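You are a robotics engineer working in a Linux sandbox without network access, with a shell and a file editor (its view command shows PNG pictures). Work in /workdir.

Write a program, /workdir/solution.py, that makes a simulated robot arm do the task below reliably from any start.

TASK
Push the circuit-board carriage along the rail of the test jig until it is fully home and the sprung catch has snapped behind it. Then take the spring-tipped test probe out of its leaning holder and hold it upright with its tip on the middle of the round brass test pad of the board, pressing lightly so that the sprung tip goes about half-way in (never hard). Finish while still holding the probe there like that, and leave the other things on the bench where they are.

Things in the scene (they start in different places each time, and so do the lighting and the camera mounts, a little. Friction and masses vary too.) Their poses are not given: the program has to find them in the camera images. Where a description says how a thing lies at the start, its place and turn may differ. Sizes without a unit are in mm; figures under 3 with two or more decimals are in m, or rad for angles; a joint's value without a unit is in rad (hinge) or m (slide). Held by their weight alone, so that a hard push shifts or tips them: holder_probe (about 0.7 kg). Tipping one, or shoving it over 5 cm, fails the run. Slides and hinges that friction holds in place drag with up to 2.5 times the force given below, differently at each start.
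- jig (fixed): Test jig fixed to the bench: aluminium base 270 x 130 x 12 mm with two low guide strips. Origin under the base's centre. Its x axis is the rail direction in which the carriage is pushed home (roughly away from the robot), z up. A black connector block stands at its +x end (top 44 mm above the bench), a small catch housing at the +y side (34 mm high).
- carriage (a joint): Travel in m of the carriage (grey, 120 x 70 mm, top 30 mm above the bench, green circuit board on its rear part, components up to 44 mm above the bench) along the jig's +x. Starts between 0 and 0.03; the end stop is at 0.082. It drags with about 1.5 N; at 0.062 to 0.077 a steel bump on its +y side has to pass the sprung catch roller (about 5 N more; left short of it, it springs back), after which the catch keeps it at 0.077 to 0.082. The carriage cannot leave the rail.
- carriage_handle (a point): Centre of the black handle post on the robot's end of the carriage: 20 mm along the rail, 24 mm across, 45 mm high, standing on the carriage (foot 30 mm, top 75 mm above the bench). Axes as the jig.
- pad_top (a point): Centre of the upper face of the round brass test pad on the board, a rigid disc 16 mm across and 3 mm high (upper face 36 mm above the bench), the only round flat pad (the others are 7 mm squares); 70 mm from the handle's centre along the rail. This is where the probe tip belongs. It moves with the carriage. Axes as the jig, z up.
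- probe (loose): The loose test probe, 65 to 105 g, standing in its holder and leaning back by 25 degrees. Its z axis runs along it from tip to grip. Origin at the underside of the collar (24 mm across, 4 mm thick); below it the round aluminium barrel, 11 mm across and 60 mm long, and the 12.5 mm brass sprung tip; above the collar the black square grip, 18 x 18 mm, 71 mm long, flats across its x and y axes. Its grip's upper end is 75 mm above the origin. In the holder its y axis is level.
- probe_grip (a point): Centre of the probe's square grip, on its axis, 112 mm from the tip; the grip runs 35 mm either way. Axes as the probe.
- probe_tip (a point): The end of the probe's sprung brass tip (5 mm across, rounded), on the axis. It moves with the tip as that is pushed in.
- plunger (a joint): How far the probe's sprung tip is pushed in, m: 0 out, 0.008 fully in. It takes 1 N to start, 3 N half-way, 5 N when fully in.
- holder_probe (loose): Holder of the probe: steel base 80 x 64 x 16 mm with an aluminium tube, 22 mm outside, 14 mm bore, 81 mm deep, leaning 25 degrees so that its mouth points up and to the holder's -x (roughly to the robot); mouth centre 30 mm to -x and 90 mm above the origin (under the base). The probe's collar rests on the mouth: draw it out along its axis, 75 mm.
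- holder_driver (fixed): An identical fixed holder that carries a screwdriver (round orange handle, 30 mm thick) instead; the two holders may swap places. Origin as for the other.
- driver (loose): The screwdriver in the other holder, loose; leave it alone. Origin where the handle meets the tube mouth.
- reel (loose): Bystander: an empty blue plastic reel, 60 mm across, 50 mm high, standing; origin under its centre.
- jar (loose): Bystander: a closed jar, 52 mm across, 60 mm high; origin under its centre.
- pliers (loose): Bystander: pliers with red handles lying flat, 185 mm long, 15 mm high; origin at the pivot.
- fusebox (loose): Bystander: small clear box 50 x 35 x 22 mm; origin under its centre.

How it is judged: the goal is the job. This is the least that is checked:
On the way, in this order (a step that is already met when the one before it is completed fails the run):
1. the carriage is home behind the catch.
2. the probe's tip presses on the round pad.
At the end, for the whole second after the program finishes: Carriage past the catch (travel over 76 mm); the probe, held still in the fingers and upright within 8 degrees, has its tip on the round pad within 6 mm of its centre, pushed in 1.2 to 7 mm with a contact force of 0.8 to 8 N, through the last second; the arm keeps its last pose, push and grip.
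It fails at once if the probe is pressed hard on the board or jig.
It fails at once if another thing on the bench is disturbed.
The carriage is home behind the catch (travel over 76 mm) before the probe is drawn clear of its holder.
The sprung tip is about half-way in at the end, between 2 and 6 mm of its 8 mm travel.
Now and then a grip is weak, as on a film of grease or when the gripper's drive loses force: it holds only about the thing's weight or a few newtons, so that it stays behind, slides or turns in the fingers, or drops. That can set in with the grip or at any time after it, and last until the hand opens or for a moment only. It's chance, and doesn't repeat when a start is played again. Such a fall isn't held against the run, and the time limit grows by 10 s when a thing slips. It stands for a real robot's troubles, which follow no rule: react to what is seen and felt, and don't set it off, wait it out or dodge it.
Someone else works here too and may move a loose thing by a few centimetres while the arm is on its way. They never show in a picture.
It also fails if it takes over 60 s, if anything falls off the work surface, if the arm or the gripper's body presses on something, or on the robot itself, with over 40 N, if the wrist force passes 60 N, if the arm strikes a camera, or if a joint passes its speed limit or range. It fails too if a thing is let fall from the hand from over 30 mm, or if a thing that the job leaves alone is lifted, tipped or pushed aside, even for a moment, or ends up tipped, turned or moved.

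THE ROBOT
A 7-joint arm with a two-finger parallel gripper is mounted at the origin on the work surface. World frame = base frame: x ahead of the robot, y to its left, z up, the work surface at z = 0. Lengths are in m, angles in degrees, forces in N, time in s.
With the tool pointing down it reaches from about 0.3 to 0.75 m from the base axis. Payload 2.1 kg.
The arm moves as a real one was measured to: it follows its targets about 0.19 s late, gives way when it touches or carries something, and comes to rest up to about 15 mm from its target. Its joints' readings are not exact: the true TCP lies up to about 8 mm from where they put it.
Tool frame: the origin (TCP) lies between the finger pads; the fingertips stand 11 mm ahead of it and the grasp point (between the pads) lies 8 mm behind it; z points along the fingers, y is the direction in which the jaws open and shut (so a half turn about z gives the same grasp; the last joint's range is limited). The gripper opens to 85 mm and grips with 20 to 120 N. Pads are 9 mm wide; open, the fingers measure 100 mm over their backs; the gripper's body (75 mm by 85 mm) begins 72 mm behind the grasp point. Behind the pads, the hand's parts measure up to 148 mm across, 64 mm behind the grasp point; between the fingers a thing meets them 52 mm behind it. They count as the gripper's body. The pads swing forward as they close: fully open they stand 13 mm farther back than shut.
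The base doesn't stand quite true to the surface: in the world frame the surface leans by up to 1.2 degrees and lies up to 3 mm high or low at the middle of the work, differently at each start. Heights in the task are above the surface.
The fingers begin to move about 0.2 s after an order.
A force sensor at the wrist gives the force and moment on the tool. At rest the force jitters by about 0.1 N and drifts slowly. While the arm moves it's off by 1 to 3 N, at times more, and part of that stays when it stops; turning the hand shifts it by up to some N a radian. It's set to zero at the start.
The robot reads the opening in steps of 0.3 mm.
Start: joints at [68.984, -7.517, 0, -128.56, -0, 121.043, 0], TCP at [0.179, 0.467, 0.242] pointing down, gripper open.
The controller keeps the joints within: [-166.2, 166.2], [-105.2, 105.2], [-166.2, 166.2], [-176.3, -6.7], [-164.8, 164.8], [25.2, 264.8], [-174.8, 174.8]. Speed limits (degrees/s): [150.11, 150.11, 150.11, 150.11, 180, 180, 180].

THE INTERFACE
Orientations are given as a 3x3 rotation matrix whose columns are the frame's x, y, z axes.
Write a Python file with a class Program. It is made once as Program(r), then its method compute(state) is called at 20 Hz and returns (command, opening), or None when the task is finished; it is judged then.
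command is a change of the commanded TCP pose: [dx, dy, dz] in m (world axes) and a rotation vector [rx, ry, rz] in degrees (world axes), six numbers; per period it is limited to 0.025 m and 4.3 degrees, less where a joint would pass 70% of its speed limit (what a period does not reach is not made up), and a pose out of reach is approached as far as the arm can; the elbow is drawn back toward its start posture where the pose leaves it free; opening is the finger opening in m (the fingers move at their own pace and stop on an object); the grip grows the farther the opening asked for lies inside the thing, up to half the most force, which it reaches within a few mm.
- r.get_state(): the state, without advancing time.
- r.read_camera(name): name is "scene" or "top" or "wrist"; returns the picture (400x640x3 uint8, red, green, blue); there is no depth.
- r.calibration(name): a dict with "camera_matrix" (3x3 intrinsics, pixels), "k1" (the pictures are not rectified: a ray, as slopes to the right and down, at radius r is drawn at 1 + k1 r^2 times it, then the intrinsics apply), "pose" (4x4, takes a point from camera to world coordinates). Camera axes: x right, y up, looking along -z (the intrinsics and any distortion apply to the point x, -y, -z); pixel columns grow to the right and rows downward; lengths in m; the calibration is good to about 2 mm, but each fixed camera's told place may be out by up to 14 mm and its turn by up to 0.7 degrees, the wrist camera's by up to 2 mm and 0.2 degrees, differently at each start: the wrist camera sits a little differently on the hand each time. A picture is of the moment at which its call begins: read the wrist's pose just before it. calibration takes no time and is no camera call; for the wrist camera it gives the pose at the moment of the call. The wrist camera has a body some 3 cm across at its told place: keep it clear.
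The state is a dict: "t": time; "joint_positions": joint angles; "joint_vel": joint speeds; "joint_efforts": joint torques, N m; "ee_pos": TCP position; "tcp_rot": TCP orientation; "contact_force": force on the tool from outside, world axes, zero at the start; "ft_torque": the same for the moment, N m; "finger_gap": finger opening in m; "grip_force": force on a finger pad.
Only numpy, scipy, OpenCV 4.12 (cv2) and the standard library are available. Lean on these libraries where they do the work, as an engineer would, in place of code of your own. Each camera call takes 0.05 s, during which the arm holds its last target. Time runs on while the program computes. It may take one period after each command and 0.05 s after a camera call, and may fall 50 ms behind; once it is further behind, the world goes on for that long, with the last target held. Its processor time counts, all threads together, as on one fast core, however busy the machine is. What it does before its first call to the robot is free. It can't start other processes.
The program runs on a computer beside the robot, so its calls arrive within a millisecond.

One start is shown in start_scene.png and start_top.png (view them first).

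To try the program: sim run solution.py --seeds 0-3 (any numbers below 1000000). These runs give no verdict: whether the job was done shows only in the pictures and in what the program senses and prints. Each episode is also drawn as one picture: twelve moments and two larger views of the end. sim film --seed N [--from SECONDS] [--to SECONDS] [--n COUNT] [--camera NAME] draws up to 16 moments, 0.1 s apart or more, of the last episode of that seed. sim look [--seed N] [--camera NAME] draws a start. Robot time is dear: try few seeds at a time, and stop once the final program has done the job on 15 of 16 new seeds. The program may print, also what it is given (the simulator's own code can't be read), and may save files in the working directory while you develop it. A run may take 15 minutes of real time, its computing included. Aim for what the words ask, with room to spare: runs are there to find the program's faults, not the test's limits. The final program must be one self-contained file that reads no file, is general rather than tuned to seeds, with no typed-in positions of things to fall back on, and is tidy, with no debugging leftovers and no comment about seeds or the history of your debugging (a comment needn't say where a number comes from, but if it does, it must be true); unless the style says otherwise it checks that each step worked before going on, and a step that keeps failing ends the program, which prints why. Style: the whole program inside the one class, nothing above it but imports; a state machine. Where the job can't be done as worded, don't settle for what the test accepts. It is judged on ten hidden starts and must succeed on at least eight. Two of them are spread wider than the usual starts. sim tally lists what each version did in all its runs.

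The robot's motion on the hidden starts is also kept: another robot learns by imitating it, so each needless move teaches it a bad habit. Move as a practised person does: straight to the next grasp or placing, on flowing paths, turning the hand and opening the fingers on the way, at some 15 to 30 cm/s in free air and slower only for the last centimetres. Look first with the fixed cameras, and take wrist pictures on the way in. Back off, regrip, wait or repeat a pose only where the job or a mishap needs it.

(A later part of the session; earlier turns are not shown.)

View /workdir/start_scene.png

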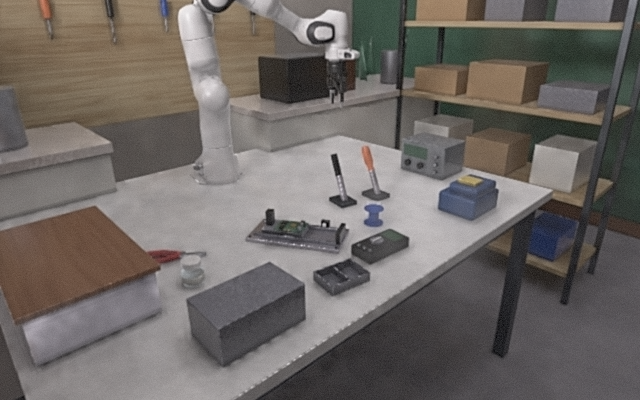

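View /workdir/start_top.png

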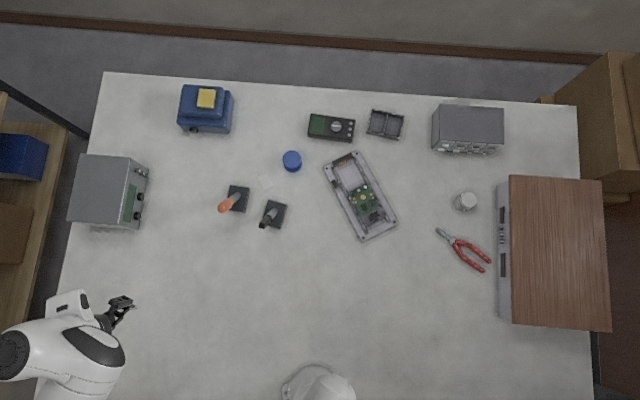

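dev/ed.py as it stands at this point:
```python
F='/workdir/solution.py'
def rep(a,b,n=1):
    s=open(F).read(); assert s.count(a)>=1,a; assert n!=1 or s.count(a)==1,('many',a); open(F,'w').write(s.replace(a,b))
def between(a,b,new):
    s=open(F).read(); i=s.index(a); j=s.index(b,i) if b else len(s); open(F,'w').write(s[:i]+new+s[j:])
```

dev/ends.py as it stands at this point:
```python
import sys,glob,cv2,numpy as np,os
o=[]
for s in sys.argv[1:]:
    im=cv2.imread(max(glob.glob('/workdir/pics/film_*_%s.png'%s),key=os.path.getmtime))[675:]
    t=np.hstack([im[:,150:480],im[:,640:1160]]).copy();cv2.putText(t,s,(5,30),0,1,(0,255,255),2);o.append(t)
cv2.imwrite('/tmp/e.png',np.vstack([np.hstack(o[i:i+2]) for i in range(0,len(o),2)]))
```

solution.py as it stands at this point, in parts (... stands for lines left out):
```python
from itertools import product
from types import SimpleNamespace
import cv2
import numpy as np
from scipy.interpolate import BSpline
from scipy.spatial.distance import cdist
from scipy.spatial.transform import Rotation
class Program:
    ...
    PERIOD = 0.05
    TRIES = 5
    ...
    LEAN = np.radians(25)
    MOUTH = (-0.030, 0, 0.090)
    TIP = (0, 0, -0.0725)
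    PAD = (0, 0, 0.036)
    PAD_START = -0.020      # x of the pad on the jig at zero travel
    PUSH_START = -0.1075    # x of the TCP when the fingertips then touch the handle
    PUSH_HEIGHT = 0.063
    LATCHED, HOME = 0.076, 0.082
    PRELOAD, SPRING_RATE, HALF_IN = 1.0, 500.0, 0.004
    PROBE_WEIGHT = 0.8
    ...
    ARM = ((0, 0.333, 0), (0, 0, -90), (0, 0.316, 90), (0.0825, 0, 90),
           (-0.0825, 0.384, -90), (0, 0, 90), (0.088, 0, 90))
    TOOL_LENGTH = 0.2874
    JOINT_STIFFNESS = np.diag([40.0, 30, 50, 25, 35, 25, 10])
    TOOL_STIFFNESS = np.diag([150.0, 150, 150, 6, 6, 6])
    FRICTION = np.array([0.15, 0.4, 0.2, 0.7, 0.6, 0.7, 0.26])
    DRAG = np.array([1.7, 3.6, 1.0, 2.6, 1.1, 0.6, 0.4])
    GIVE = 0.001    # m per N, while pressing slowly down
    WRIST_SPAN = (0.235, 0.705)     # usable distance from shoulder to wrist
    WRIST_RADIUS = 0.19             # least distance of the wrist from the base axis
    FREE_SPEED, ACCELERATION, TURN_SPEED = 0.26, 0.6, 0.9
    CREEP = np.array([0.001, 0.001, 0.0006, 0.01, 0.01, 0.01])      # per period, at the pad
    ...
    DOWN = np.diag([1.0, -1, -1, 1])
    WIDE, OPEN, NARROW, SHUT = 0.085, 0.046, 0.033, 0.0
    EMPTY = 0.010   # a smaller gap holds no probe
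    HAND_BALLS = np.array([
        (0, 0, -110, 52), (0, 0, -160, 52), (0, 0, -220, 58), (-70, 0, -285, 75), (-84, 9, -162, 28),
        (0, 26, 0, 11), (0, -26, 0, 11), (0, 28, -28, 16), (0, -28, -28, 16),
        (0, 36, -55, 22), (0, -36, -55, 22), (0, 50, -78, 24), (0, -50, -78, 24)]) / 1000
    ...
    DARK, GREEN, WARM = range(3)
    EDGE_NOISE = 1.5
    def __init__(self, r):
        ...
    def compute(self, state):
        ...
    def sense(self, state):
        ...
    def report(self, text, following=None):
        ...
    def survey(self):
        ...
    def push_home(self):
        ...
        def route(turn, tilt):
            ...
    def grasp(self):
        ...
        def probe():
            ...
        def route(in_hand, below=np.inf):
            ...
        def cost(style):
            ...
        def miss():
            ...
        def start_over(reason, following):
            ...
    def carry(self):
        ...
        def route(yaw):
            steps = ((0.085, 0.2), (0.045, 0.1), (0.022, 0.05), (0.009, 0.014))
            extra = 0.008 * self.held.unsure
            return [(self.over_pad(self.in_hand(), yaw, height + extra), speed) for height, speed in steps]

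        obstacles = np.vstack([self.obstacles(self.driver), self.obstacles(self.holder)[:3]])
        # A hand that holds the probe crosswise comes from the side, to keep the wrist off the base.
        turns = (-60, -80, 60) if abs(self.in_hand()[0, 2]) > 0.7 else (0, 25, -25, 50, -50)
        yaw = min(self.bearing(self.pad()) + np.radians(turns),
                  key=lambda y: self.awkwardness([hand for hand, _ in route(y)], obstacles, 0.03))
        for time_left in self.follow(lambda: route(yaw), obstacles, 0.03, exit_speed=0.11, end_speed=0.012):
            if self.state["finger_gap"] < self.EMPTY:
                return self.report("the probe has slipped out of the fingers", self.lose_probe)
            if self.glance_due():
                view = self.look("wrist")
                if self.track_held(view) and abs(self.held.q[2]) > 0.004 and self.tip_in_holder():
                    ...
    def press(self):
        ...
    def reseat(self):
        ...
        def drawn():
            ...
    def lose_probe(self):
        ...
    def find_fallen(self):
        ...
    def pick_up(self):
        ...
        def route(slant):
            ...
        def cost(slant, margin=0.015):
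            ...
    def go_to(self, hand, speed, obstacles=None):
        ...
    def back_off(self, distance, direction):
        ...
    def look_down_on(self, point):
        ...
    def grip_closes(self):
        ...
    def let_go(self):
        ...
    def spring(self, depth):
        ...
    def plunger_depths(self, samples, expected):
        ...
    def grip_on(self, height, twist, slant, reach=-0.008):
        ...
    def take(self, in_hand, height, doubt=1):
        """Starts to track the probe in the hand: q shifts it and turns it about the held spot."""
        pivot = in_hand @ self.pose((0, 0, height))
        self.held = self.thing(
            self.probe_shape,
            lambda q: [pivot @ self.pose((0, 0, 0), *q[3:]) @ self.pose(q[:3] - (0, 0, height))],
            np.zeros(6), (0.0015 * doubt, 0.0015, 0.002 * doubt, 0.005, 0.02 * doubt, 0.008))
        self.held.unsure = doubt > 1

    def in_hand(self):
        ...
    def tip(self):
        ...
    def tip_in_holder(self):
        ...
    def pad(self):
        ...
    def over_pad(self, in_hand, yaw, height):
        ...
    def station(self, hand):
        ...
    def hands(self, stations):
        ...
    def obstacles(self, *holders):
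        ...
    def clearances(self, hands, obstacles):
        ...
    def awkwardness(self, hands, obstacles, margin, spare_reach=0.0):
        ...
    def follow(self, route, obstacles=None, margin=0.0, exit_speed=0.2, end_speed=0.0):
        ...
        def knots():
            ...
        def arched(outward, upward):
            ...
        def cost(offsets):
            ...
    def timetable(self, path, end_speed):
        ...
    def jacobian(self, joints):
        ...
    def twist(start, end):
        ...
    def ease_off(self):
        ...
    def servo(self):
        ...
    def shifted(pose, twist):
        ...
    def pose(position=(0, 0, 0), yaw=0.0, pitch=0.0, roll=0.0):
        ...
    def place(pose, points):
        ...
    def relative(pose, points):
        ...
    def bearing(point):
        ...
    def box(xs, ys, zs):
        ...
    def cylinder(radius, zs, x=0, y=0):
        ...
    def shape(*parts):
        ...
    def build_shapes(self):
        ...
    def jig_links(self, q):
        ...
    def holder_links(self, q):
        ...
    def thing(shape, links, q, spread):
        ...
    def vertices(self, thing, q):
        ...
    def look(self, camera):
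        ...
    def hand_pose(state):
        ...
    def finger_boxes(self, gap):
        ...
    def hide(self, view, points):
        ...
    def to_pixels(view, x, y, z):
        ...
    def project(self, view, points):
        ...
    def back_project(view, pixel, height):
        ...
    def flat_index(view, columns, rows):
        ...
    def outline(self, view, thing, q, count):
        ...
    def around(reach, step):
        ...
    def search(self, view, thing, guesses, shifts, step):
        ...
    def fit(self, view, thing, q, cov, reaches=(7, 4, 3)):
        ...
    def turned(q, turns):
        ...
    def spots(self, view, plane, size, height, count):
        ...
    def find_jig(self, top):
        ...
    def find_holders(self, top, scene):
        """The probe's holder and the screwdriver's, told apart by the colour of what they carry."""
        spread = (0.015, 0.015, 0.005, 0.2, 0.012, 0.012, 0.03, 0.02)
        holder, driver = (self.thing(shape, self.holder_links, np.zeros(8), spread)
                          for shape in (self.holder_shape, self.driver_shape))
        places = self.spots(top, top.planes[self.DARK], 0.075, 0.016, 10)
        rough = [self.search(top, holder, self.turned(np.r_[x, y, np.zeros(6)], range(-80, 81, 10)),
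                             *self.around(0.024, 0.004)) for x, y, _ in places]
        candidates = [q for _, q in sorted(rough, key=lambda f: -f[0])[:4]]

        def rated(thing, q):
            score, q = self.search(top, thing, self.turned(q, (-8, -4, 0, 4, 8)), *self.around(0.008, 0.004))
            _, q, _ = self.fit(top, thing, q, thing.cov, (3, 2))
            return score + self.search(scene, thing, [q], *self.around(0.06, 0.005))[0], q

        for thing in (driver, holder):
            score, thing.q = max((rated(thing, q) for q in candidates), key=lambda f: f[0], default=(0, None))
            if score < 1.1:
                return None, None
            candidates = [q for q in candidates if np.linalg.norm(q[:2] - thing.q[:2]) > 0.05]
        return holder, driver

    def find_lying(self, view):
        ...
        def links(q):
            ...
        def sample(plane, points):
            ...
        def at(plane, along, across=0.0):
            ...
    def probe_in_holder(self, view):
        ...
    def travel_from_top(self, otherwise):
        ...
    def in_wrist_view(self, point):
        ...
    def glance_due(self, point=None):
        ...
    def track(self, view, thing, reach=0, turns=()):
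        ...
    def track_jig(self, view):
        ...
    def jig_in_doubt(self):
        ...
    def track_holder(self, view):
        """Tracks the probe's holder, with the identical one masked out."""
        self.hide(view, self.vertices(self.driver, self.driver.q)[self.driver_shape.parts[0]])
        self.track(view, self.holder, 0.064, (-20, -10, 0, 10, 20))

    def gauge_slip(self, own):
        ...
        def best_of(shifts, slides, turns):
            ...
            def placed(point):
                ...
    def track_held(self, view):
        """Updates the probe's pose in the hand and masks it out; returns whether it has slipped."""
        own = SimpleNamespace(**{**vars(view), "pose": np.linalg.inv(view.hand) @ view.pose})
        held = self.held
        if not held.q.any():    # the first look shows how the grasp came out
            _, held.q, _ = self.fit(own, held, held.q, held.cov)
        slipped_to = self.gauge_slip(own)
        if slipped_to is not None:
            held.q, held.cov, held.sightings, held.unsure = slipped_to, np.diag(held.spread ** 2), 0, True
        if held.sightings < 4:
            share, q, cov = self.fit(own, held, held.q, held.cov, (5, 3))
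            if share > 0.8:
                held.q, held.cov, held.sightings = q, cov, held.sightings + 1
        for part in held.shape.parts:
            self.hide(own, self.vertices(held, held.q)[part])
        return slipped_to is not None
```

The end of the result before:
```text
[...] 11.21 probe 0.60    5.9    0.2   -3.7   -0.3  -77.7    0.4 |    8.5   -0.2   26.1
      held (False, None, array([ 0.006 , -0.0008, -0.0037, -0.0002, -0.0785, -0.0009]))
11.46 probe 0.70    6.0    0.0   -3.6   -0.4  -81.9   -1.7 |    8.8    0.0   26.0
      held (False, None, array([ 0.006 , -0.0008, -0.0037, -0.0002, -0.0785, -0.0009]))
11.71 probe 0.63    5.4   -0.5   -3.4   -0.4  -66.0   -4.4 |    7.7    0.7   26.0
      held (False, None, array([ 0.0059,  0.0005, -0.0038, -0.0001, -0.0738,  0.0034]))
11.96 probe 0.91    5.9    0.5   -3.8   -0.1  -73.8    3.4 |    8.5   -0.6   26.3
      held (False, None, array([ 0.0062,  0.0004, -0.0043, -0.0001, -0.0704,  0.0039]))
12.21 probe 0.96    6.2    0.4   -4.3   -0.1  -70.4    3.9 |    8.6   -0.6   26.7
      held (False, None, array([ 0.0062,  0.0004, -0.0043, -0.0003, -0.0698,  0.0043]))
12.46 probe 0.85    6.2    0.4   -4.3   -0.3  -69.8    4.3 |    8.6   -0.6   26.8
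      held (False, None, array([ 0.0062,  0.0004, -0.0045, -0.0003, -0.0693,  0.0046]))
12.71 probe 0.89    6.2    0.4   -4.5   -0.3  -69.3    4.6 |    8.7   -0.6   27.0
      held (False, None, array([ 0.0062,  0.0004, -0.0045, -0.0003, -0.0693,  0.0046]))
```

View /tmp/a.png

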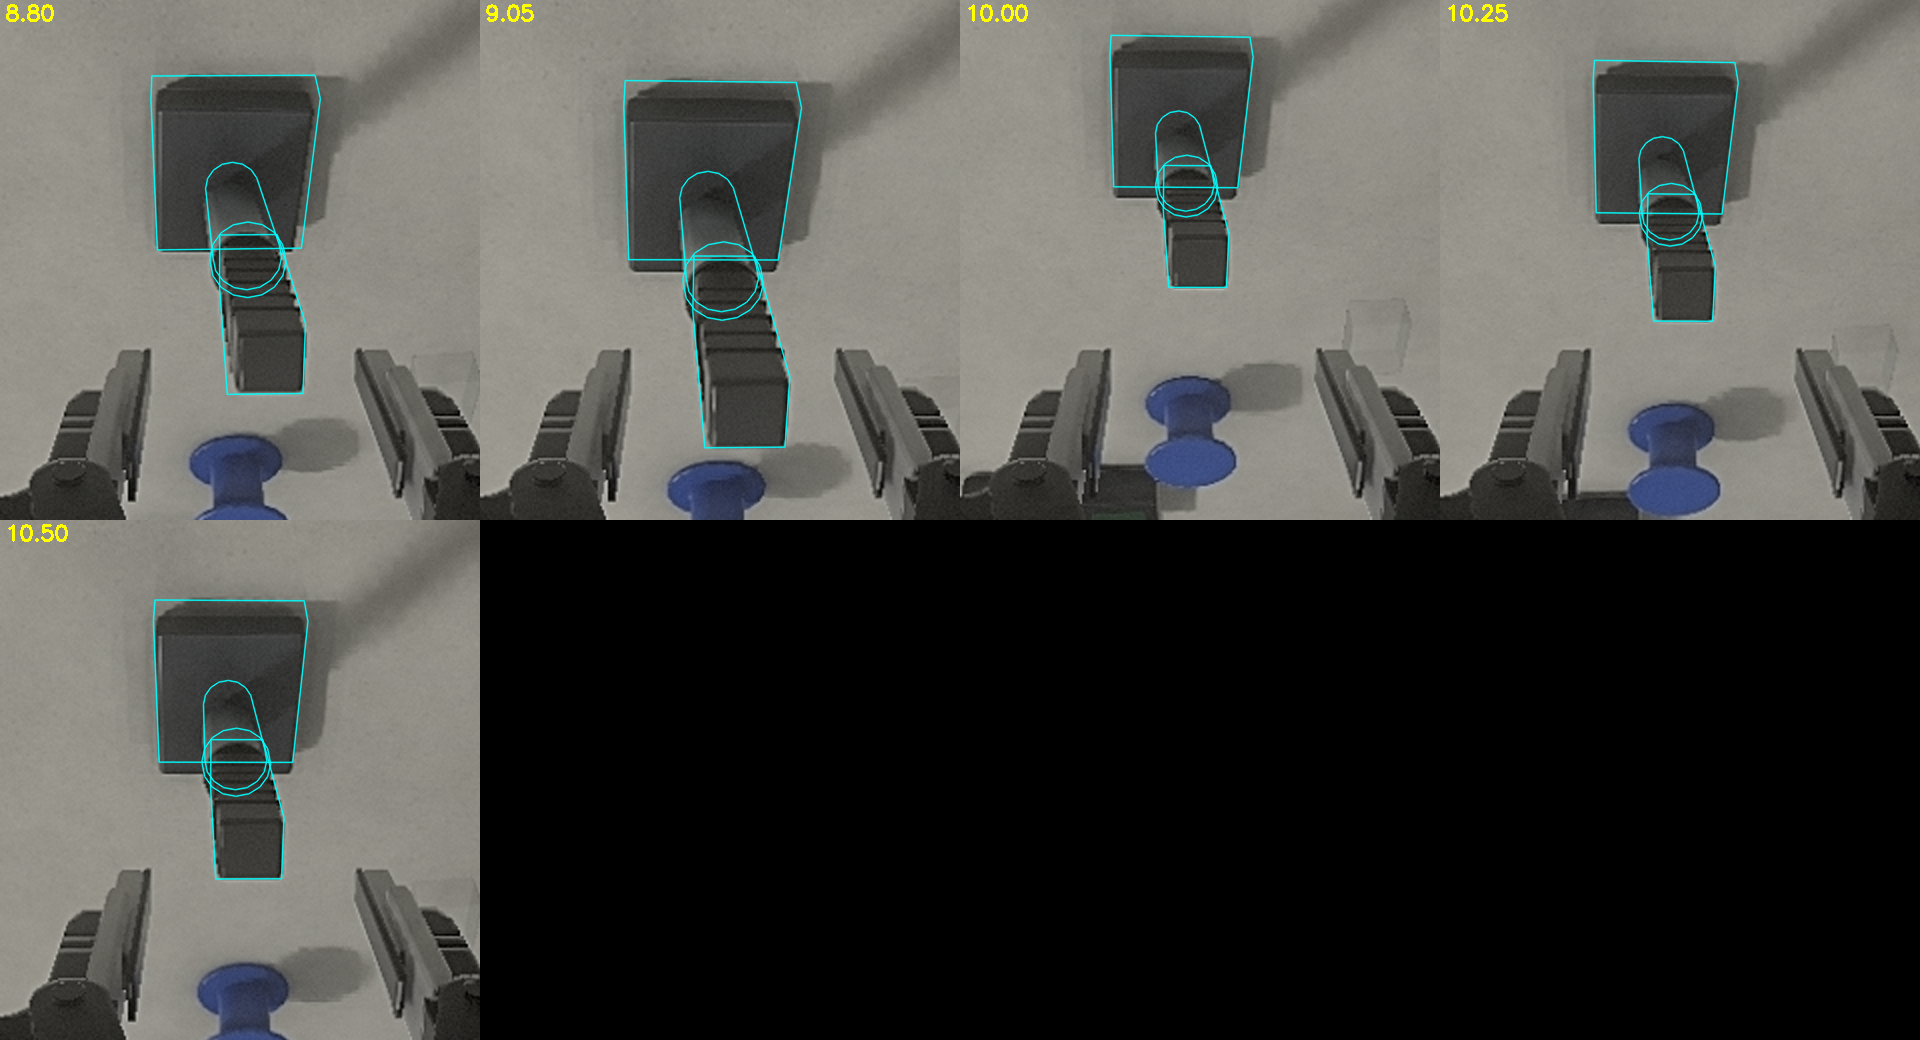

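```bash
cd /workdir && sim tally | tail -2; cd dev; cat > hr.py <<'E'
import sys,pickle,time,os,numpy as np,cv2;sys.path.insert(0,'..')
from solution import Program
np.set_printoptions(suppress=True,linewidth=220)
SEEDS='206 207 113 112 3 4 5 10 11 12 13 14 15 16 17 19 22 23'.split()
class R:
    def get_state(s): return s.i['st']
    def calibration(s,n): return s.i['c']
    def read_camera(s,n): return s.i['im']
def prep(seed):
    fn='/tmp/h%s.pkl'%seed
    if os.path.exists(fn): return pickle.load(open(fn,'rb'))
    log,ims=pickle.load(open('../data/r%s.pkl'%seed,'rb'))
    has=lambda i,n:i['n']=='wrist' and any(x[0]==n for x in i['fits'])
    P=[i for i in ims if has(i,'probe_shape')];t=P[0]['st']['t']
    g=[x for i in P for x in i['fits'] if x[0]=='probe_shape' and x[1]>.8][:3] or [[x for x in P[-1]['fits'] if x[0]=='probe_shape'][-1]]
    d=(ims[:2],[i for i in ims if has(i,'jig_shape') and i['st']['t']<t],[i for i in ims if has(i,'holder_shape') and i['st']['t']<t],Program.hand_pose(P[0]['st'])@g[-1][4][0])
    pickle.dump(d,open(fn,'wb'));return d
def run(seed,C=Program):
    F,J,H,truth=prep(seed);r=R();r.i=F[0];p=C(r)
    top=p.look('top');r.i=F[1];sc=p.look('scene');p.jig=p.find_jig(top);p.holder,p.driver=p.find_holders(top,sc)
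    for r.i in J: p.track_jig(p.look('wrist'))
    sh=[];pos=[];o=[]
    for r.i in H:
        v=p.look('wrist');p.track_holder(v);sh.append(int(100*p.holder.share));pos.append(p.holder_links(p.holder.q)[2][:3,3])
        im=r.i['im'].copy()
        for part in p.holder.shape.parts: cv2.polylines(im,[cv2.convexHull((p.project(v,p.vertices(p.holder,p.holder.q))[part]*16).astype(np.int32))],True,(0,255,255),1,cv2.LINE_AA,4)
        o.append(im[90:370,240:440])
    E=np.linalg.inv(truth@p.pose((0,0,.031)))@p.holder_links(p.holder.q)[2]@p.pose((0,0,.031))
    return np.r_[E[:3,3]*1e3,np.degrees(E[0,2])],sh,p.holder.q*1e3,np.linalg.norm(np.diff(pos,axis=0),axis=1)[2:].max()*1e3,o[-4]
if __name__=='__main__':
  A=[];O=[]
  for s in SEEDS:
    e,sh,q,j,o=run(s);A.append(e);O.append(o);print('%3s'%s,e.round(1),'q',q[[2,4,5,6,7]].round(),'jump %.1f'%j,sh)
  print('mean',np.mean(A,0).round(1),'sd',np.std(A,0).round(1))
  cv2.imwrite('/tmp/a.png',np.vstack([np.hstack(O[:9]),np.hstack(O[9:18])])[...,::-1])
E
OMP_NUM_THREADS=1 python3 hr.py
```

View /tmp/a.png

```text
version 29, solution.py as it stands: 12 runs, on seeds 200-211; peak wrist force 23 N, highest fall 0 mm, largest shift of a thing to be left alone 26 mm
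version 30, dev/logged.py: 2 runs, on seeds 206-207; peak wrist force 21 N, highest fall 0 mm, largest shift of a thing to be left alone 2 mm
206 [-4.9 -2.   2.6  3.5] q [-6. 27. -3.  8. -6.] jump 13.3 [80, 67, 65, 61, 67, 67, 63, 75, 83, 80, 82, 80, 80, 78, 75]
207 [-7.9 -0.6  5.6  4.4] q [  5.  14.   3.  77. -23.] jump 1.1 [64, 67, 68, 67, 75, 75, 74, 78, 76]
113 [-2.  -2.3  1.1 -0. ] q [  4.  31.   6. -30.  -4.] jump 2.2 [94, 91, 96, 95, 97, 98, 99, 96, 93]
112 [-3.  -2.4  1.4  1. ] q [ -4.   3. -16.   5.  -2.] jump 3.2 [68, 80, 77, 70, 96, 96, 97, 95, 95]
  3 [-0.7 -2.6  0.7 -0.1] q [ -4.  10.  -8. -47.  -4.] jump 2.5 [93, 98, 99, 100, 100, 98, 98, 98, 96]
  4 [-1.3 -0.7  0.6  0.4] q [  2.  34.   0. -19. -13.] jump 1.8 [96, 91, 97, 99, 98, 97, 96, 96, 95]
  5 [-1.7 -2.4  2.7  1.5] q [  1.  31.  16. -20.  -4.] jump 2.0 [93, 86, 92, 95, 98, 96, 100, 98, 95, 95, 94, 93, 92, 85]
 10 [-1.7 -1.6  0.7  0. ] q [  3.  39.   0. -38.  -7.] jump 1.7 [98, 85, 96, 93, 80, 99, 99, 96, 96, 97]
 11 [-2.4 -1.6  1.3 -0.2] q [ -2.  17.  -9. -33.   1.] jump 1.8 [86, 86, 87, 80, 97, 99, 98, 98, 96]
 12 [-1.3 -0.8  0.1  0.2] q [  1.  12. -17. -16. -12.] jump 2.7 [100, 100, 95, 99, 99, 98, 98, 97, 94]
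 13 [-1.5 -1.6  0.6  0.4] q [  3.  32.   7. -20.  -7.] jump 1.2 [93, 95, 98, 98, 99, 98, 97, 96]
 14 [-1.2 -1.2  0.2  0.5] q [  1.  14. -13.  -9. -15.] jump 3.0 [96, 92, 97, 98, 98, 97, 97, 95, 91]
 15 [-0.9 -1.1 -0.3  0.4] q [  1.  17.   0. -22.  12.] jump 3.4 [72, 81, 87, 80, 68, 84, 88, 97, 95]
 16 [-1.3 -1.6  1.   0.3] q [  4.  24.  -7. -25.  -7.] jump 2.0 [97, 93, 94, 99, 99, 99, 98, 97, 94]
 17 [-0.7 -2.   0.5  0.5] q [  5.  18.  10. -28.  -5.] jump 2.7 [55, 89, 93, 82, 99, 84, 95, 98, 94]
 19 [-2.2 -1.5  1.4 -0.5] q [  5.  25.  16. -34.   4.] jump 2.1 [83, 89, 88, 86, 95, 96, 97, 92, 94, 90]
 22 [-1.2 -2.3  3.8 -2.9] q [ -2.  36.  -8. -38.  -7.] jump 2.2 [93, 99, 98, 92, 92, 94, 92, 93, 90]
 23 [-2.4 -1.1  1.3  1.3] q [  6.   7. -11.   2. -14.] jump 3.1 [96, 84, 87, 99, 94, 98, 86, 95, 93]
mean [-2.1 -1.6  1.4  0.6] sd [1.7 0.6 1.4 1.5]
```

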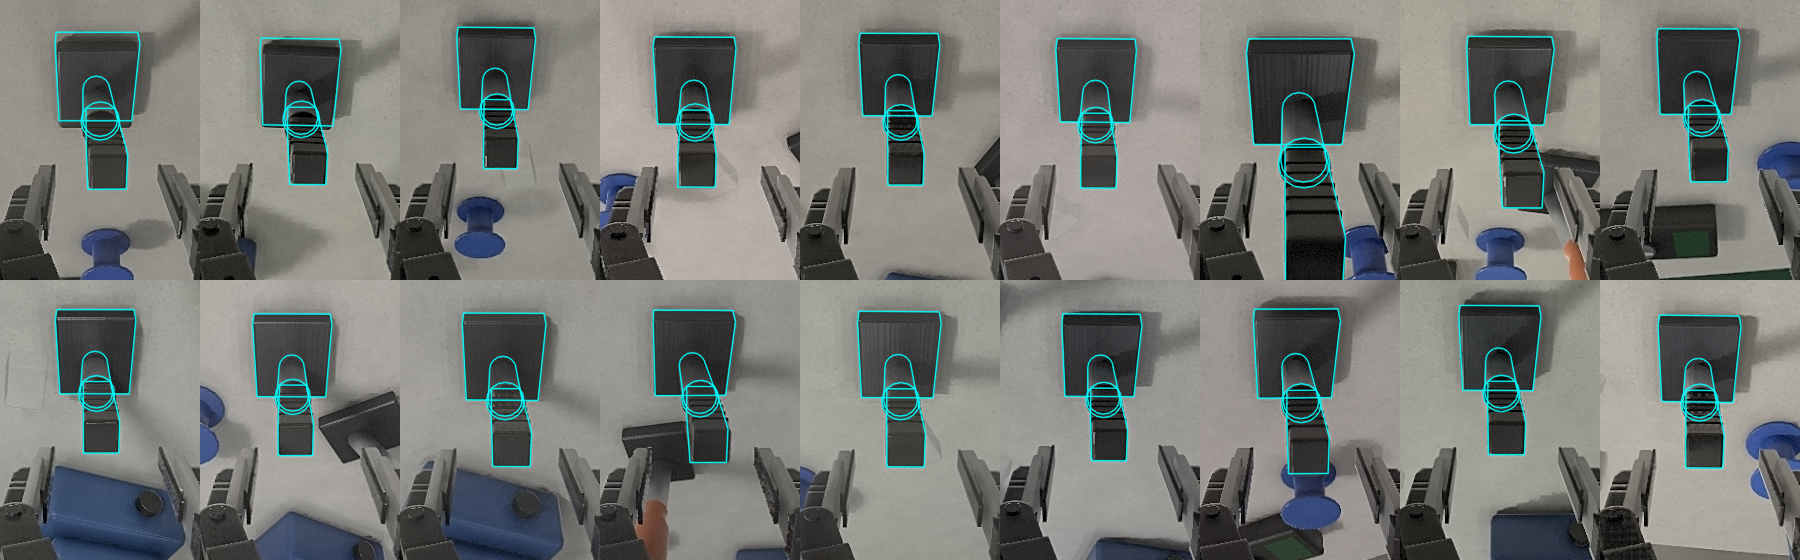

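```bash
cd /workdir/dev && cat > hv.py <<'E'
from hr import *
from multiprocessing import Pool
def make(mode,multi,tight):
  class C(Program):
    def find_holders(s,*a):
        h,d=super().find_holders(*a)
        if tight: h.spread[6:]=.012;h.q[6:]=0
        return h,d
    def track_holder(s,v):
        g=1-v.planes[0]/4
        if mode=='log': v.planes[0]=-2*np.log(g+.08)
        elif mode: v.planes[0]=np.maximum(v.planes[0],4*(1-mode))
        s.hide(v,s.vertices(s.driver,s.driver.q)[s.driver_shape.parts[0]])
        s.track(v,s.holder,0.064,(-20,-10,0,10,20));h=s.holder
        if multi and .4<h.share<.85:
            F=[s.fit(v,h,np.r_[s.place(s.holder_links(h.q)[0],(x,y,0)),h.q[3],0,0,0,0],np.diag(h.spread**2),(5,4,3)) for x,y in ((.005,0),(-.005,0),(0,.005),(0,-.005))]
            b=max(F,key=lambda f:f[0])
            if b[0]>h.share+.05: h.share,h.q,h.cov=b
  return C
def job(a):
    rs=[run(s,make(*a)) for s in SEEDS];A=np.array([r[0] for r in rs])
    return '%s sd %s max %s | 206 %s 207 %s jump %.1f minshare %d\n   %s %s'%(a,A.std(0).round(1),abs(A).max(0).round(1),A[0].round(1),A[1].round(1),max(r[3] for r in rs),min(min(r[1][2:]) for r in rs),rs[0][1],rs[1][1])
if __name__=='__main__':
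  with Pool(4) as p: print('\n'.join(p.map(job,[(m,u,t) for m in (0,'log',.75,.65) for u,t in ((0,0),(0,1),(1,1))])))
E
OMP_NUM_THREADS=1 python3 hv.py
```

```text
(0, 0, 0) sd [1.7 0.6 1.4 1.5] max [7.9 2.6 5.6 4.4] | 206 [-4.9 -2.   2.6  3.5] 207 [-7.9 -0.6  5.6  4.4] jump 13.3 minshare 61
   [80, 67, 65, 61, 67, 67, 63, 75, 83, 80, 82, 80, 80, 78, 75] [64, 67, 68, 67, 75, 75, 74, 78, 76]
(0, 0, 1) sd [1.8 0.6 1.8 1.1] max [7.6 2.6 6.8 3. ] | 206 [-6.  -2.1  4.5  3. ] 207 [-7.6 -0.5  6.8  2.7] jump 7.5 minshare 51
   [80, 64, 51, 68, 76, 65, 70, 62, 74, 76, 72, 73, 73, 71, 72] [64, 65, 65, 66, 69, 75, 70, 73, 73]
(0, 1, 1) sd [0.6 0.7 0.9 0.9] max [2.8 2.6 3.6 2.6] | 206 [-1.3 -1.7 -0.1  0.7] 207 [-2.1  0.2  0.6  0.8] jump 8.9 minshare 83
   [80, 79, 90, 92, 84, 97, 91, 97, 97, 98, 97, 94, 96, 94, 95] [64, 81, 96, 98, 97, 95, 96, 97, 95]
('log', 0, 0) sd [0.6 0.7 1.  0.9] max [2.5 2.4 3.7 2.6] | 206 [-0.8 -1.6 -0.2 -0. ] 207 [-1.5  0.3 -0.8  1.2] jump 4.5 minshare 71
   [79, 76, 83, 92, 82, 96, 93, 97, 97, 97, 97, 97, 97, 94, 95] [91, 89, 93, 96, 97, 97, 97, 97, 94]
('log', 0, 1) sd [0.6 0.7 1.  0.8] max [2.5 2.4 3.5 2.2] | 206 [-0.8 -1.6 -0.4  0.3] 207 [-1.4  0.3 -0.7  1. ] jump 4.4 minshare 71
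   [74, 75, 81, 92, 81, 95, 94, 97, 97, 97, 98, 97, 97, 93, 95] [90, 89, 93, 96, 98, 97, 97, 98, 95]
('log', 1, 1) sd [0.6 0.7 1.  0.8] max [2.4 2.4 3.5 2.2] | 206 [-0.9 -1.6 -0.7  0.7] 207 [-1.4  0.3 -0.7  1. ] jump 8.0 minshare 77
   [91, 76, 90, 92, 87, 96, 93, 97, 97, 98, 97, 97, 97, 94, 95] [90, 89, 93, 96, 98, 97, 97, 98, 95]
(0.75, 0, 0) sd [1.6 0.6 1.2 1.6] max [6.8 2.4 3.9 4.5] | 206 [-4.5 -1.8  1.4  4.2] 207 [-6.8 -0.4  3.9  4.5] jump 14.1 minshare 60
   [81, 60, 61, 60, 63, 60, 60, 72, 78, 79, 81, 80, 77, 75, 76] [65, 64, 67, 73, 72, 75, 72, 72, 67]
(0.75, 0, 1) sd [1.6 0.6 1.6 1.1] max [6.6 2.4 5.2 3. ] | 206 [-5.2 -1.8  3.2  3. ] 207 [-6.6 -0.3  5.2  2.8] jump 6.6 minshare 57
   [81, 60, 57, 60, 76, 64, 70, 61, 70, 71, 73, 68, 68, 66, 72] [62, 63, 65, 69, 68, 72, 68, 67, 63]
(0.75, 1, 1) sd [0.6 0.7 0.9 0.9] max [2.4 2.4 2.6 2.4] | 206 [-0.6 -1.5 -0.9  0.5] 207 [-1.5  0.4 -0.6  1. ] jump 8.1 minshare 78
   [81, 80, 88, 90, 78, 92, 87, 95, 96, 95, 97, 94, 97, 92, 93] [62, 80, 93, 96, 97, 94, 96, 97, 96]
(0.65, 0, 0) sd [1.2 0.6 1.  1.4] max [5.4 2.3 2.1 4.3] | 206 [-2.2 -1.7 -0.9  3.1] 207 [-5.4 -0.1  2.1  4.3] jump 15.7 minshare 45
   [81, 50, 45, 49, 84, 67, 69, 66, 76, 70, 79, 84, 79, 70, 82] [67, 66, 65, 72, 69, 75, 69, 68, 77]
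(0.65, 0, 1) sd [0.6 0.7 0.9 0.8] max [2.3 2.3 1.7 2.1] | 206 [-0.3 -1.5 -1.6  0.8] 207 [-1.   0.5 -1.7  1.4] jump 4.3 minshare 60
   [79, 77, 80, 84, 76, 87, 85, 94, 94, 96, 94, 87, 95, 88, 92] [65, 64, 92, 93, 97, 90, 94, 93, 93]
(0.65, 1, 1) sd [0.6 0.7 0.9 0.8] max [2.2 2.3 1.9 2.1] | 206 [-0.3 -1.5 -1.9  1.2] 207 [-0.9  0.5 -1.8  1.4] jump 7.8 minshare 79
   [79, 77, 80, 84, 83, 88, 85, 94, 94, 94, 94, 85, 95, 89, 91] [86, 88, 93, 93, 97, 90, 94, 94, 93]
```

```bash
cd /workdir/dev && python3 - <<'E'
from ed import *
rep("spread = (0.015, 0.015, 0.005, 0.2, 0.012, 0.012, 0.03, 0.02)","spread = (0.015, 0.015, 0.005, 0.2, 0.012, 0.012, 0.012, 0.012)")
rep('''        self.track(view, self.holder, 0.064, (-20, -10, 0, 10, 20))
''','''        # On a logarithmic scale the edges of the dark base outweigh those of its shadow.
        view.planes[self.DARK] = -2 * np.log(1.08 - view.planes[self.DARK] / 4)
        holder = self.holder
        self.track(view, holder, 0.064, (-20, -10, 0, 10, 20))
        if not holder.misses and holder.share < 0.85:       # a middling fit may have a better one nearby
            places = self.place(self.holder_links(holder.q)[0], self.around(0.005, 0.005)[0])
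            share, q, cov = max((self.fit(view, holder, np.r_[place, holder.q[3], np.zeros(4)],
                                          np.diag(holder.spread ** 2), (5, 4, 3)) for place in places),
                                key=lambda f: f[0])
            if share > holder.share + 0.08:
                holder.share, holder.q, holder.cov = share, q, cov
''')
rep("if self.track_held(view) and abs(self.held.q[2]) > 0.004 and self.tip_in_holder():","if self.track_held(view) and abs(self.held.q - self.held.gripped)[2] > 0.004 and self.tip_in_holder():")
rep("        self.held.unsure = doubt > 1\n","        self.held.unsure, self.held.gripped = doubt > 1, None\n")
rep("        if not held.q.any():    # the first look","        if held.gripped is None:    # the first look")
rep('''        for part in held.shape.parts:
            self.hide(own''','''        if held.gripped is None:
            held.gripped = held.q
        for part in held.shape.parts:
            self.hide(own''')
E
awk 'length>120{print FNR}' ../solution.py; OMP_NUM_THREADS=1 python3 hr.py | cut -c1-130; sed 's/p\.dbg/0/' t2.py > t2b.py; OMP_NUM_THREADS=1 python3 t2b.py 2>&1 | cut -c1-150 | tail -26
python3 - <<'E'
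import glob,cv2,numpy as np,os
o=[np.hstack([cv2.imread(f)[775:1030,640:1100] for f in sorted(glob.glob('/workdir/pics/film_*_%d.png'%s),key=os.path.getmtime)]) for s in (206,207)]
cv2.imwrite('/tmp/e.png',cv2.resize(np.vstack(o),None,fx=1.6,fy=1.6))
E
```

View /tmp/e.png

```text
206 [-0.9 -1.6 -0.7  0.7] q [ -6.   8.  -7. -22.  -1.] jump 2.9 [91, 76, 90, 93, 87, 96, 93, 97, 97, 98, 97, 97, 97, 94, 95]
207 [-1.4  0.3 -0.7  1.1] q [ 2. 34. -1. -2. -6.] jump 3.0 [90, 89, 93, 96, 98, 97, 96, 97, 95]
113 [-1.6 -2.2  0.   0.5] q [  3.  30.   6. -21.  -3.] jump 2.5 [96, 88, 91, 94, 93, 96, 95, 96, 93]
112 [-2.4 -2.3  0.5  0.9] q [ -4.   8. -15.  -2.  -4.] jump 5.6 [80, 57, 79, 86, 94, 94, 97, 95, 96]
  3 [-0.2 -2.4 -0.6  0.5] q [ -5.   9.  -9. -35.  -3.] jump 3.1 [91, 94, 96, 98, 100, 98, 100, 97, 96]
  4 [-0.9 -0.6 -0.3  0.7] q [  1.  34.  -1. -13. -10.] jump 1.9 [94, 88, 93, 98, 99, 97, 97, 96, 95]
  5 [-0.9 -2.3  1.2  2. ] q [ -0.  31.  16. -11.  -4.] jump 2.2 [95, 84, 90, 92, 96, 98, 98, 98, 95, 96, 95, 96, 93, 92]
 10 [-1.6 -1.5 -0.5  1.4] q [ 2. 28.  1. -2. -8.] jump 7.9 [96, 84, 92, 90, 94, 89, 96, 93, 92, 94]
 11 [-2.  -1.5 -0.3  1. ] q [-3. 10. -8. -6. -3.] jump 4.8 [88, 80, 80, 94, 96, 98, 97, 97, 94]
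 12 [-0.9 -0.7 -0.8  0.6] q [  1.  12. -19. -11.  -9.] jump 3.5 [100, 98, 92, 98, 98, 98, 98, 95, 96]
 13 [-1.2 -1.5 -0.4  0.8] q [  2.  30.   6. -12.  -6.] jump 1.4 [93, 93, 98, 98, 99, 99, 98, 97]
 14 [-0.8 -1.  -0.4  0.7] q [  0.  16. -15.  -8. -11.] jump 3.3 [96, 91, 94, 98, 98, 98, 97, 97, 94]
 15 [-0.5 -1.2 -1.4  0.9] q [ -0.  15.   5. -11.   2.] jump 4.5 [88, 86, 81, 80, 95, 97, 97, 96, 96]
 16 [-1.  -1.6  0.2  0.7] q [  3.  22.  -7. -17.  -6.] jump 2.3 [97, 86, 94, 98, 98, 97, 98, 97, 94]
 17 [-0.5 -1.9 -0.9  1.6] q [ 3.  9.  9. -0. -4.] jump 5.8 [62, 82, 91, 87, 97, 92, 93, 98, 97]
 19 [-1.7 -1.4  0.4  0. ] q [  4.  24.  16. -22.   2.] jump 2.8 [87, 87, 78, 82, 91, 94, 93, 91, 90, 91]
 22 [-0.3 -2.3  3.4 -2.1] q [ -2.  38.  -9. -28.  -5.] jump 2.5 [91, 94, 95, 89, 93, 93, 91, 95, 90]
 23 [-1.3 -0.9 -0.1  1.2] q [  5.  11. -13.  -4.  -9.] jump 3.5 [97, 83, 85, 97, 95, 98, 91, 96, 91]
mean [-1.1 -1.5 -0.1  0.7] sd [0.6 0.7 1.  0.8]
0 0 [ 0.6488 -0.1382 -0.3728  0.0218] [ 0.6454  0.1246 -0.3055] [ 0.6874  0.2265 -0.1491] 0.32
1 0 [ 0.5037 -0.1071 -0.1615  0.0099] [0.4669 0.2299 0.2877] [ 0.4082  0.0661 -0.5712] 0.31
2 0 [ 0.5462 -0.2326 -0.6407  0.0134] [ 0.5878  0.2358 -0.5713] [0.4241 0.1938 0.098 ] 0.33
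3 0 [ 0.542  -0.2643  0.0626 -0.0003] [0.4123 0.2251 0.315 ] [ 0.4925  0.3761 -0.0279] 0.32
4 0 [ 0.5536 -0.0389 -0.1072  0.0176] [0.4467 0.1589 0.5093] [ 0.4839  0.3668 -0.0568] 0.31
5 0 [ 0.6146 -0.1887 -0.1242  0.0031] [ 0.5068  0.1481 -0.5275] [ 0.6312  0.2919 -0.2819] 0.31
6 0 [ 0.5594 -0.1796 -0.0739  0.028 ] [0.473  0.3458 0.2365] [0.3924 0.207  0.072 ] 0.31
7 0 [ 0.5631 -0.1476 -0.3498  0.0071] [0.459  0.3012 0.3383] [ 0.4224  0.0998 -0.2926] 0.3
8 0 [ 0.564  -0.0641  0.3549  0.0252] [ 0.4954  0.0871 -0.429 ] [ 0.5891  0.2691 -0.5485] 0.31
9 0 [ 0.6159 -0.1295  0.2805  0.0211] [ 0.5302  0.2332 -0.3353] [ 0.4281  0.0982 -0.2142] 0.3
10 0 [ 0.6495 -0.1518 -0.2088  0.0159] [ 0.4776  0.178  -0.1029] [ 0.6147  0.2148 -0.309 ] 0.3
11 0 [ 0.5788 -0.2408 -0.8004  0.0026] [ 0.5627  0.0896 -0.1377] [0.6028 0.2959 0.3702] 0.31
12 0 [0.5504 0.0047 0.1235 0.0086] [0.6039 0.3381 0.3617] [0.4303 0.2832 0.333 ] 0.31
13 0 [ 0.6199 -0.0949 -0.5677  0.0007] [0.5722 0.2257 0.5621] [ 0.6062  0.3381 -0.5168] 0.31
14 0 [ 0.6729 -0.1563 -0.1378  0.014 ] [0.6026 0.3749 0.4064] [0.4455 0.0717 0.1519] 0.33
15 0 [ 0.487  -0.1094 -0.6515  0.0161] [0.4114 0.2723 0.0003] [0.5414 0.2442 0.1948] 0.31
16 0 [ 0.6041 -0.2579 -0.5227  0.0139] [ 0.5333  0.2367 -0.231 ] [ 0.3984  0.22   -0.1666] 0.31
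17 0 [ 0.6541 -0.2019 -0.0695  0.0018] [0.443  0.2661 0.2956] [ 0.4405  0.1324 -0.2045] 0.32
18 0 [ 0.6012 -0.1384  0.071   0.0285] [ 0.5927  0.2259 -0.3568] [0.5786 0.1198 0.0511] 0.31
19 0 [ 0.6532 -0.1487 -0.1948  0.0069] [ 0.5917  0.231  -0.6021] [ 0.4516  0.0703 -0.1032] 0.31
20 0 [ 0.5574 -0.2572 -0.5388  0.0084] [ 0.5074  0.1814 -0.2037] [ 0.4032  0.1122 -0.3731] 0.31
21 0 [ 0.6746 -0.1799  0.05    0.0162] [0.625  0.1005 0.2905] [ 0.6573  0.2689 -0.023 ] 0.31
22 0 [ 0.5833 -0.1572  0.115   0.0117] [ 0.4949  0.3498 -0.0416] [0.4851 0.1864 0.1955] 0.31
23 0 [ 0.5647 -0.2012 -0.3173  0.0121] [0.6351 0.1775 0.1299] [ 0.4764  0.0796 -0.3719] 0.31
```

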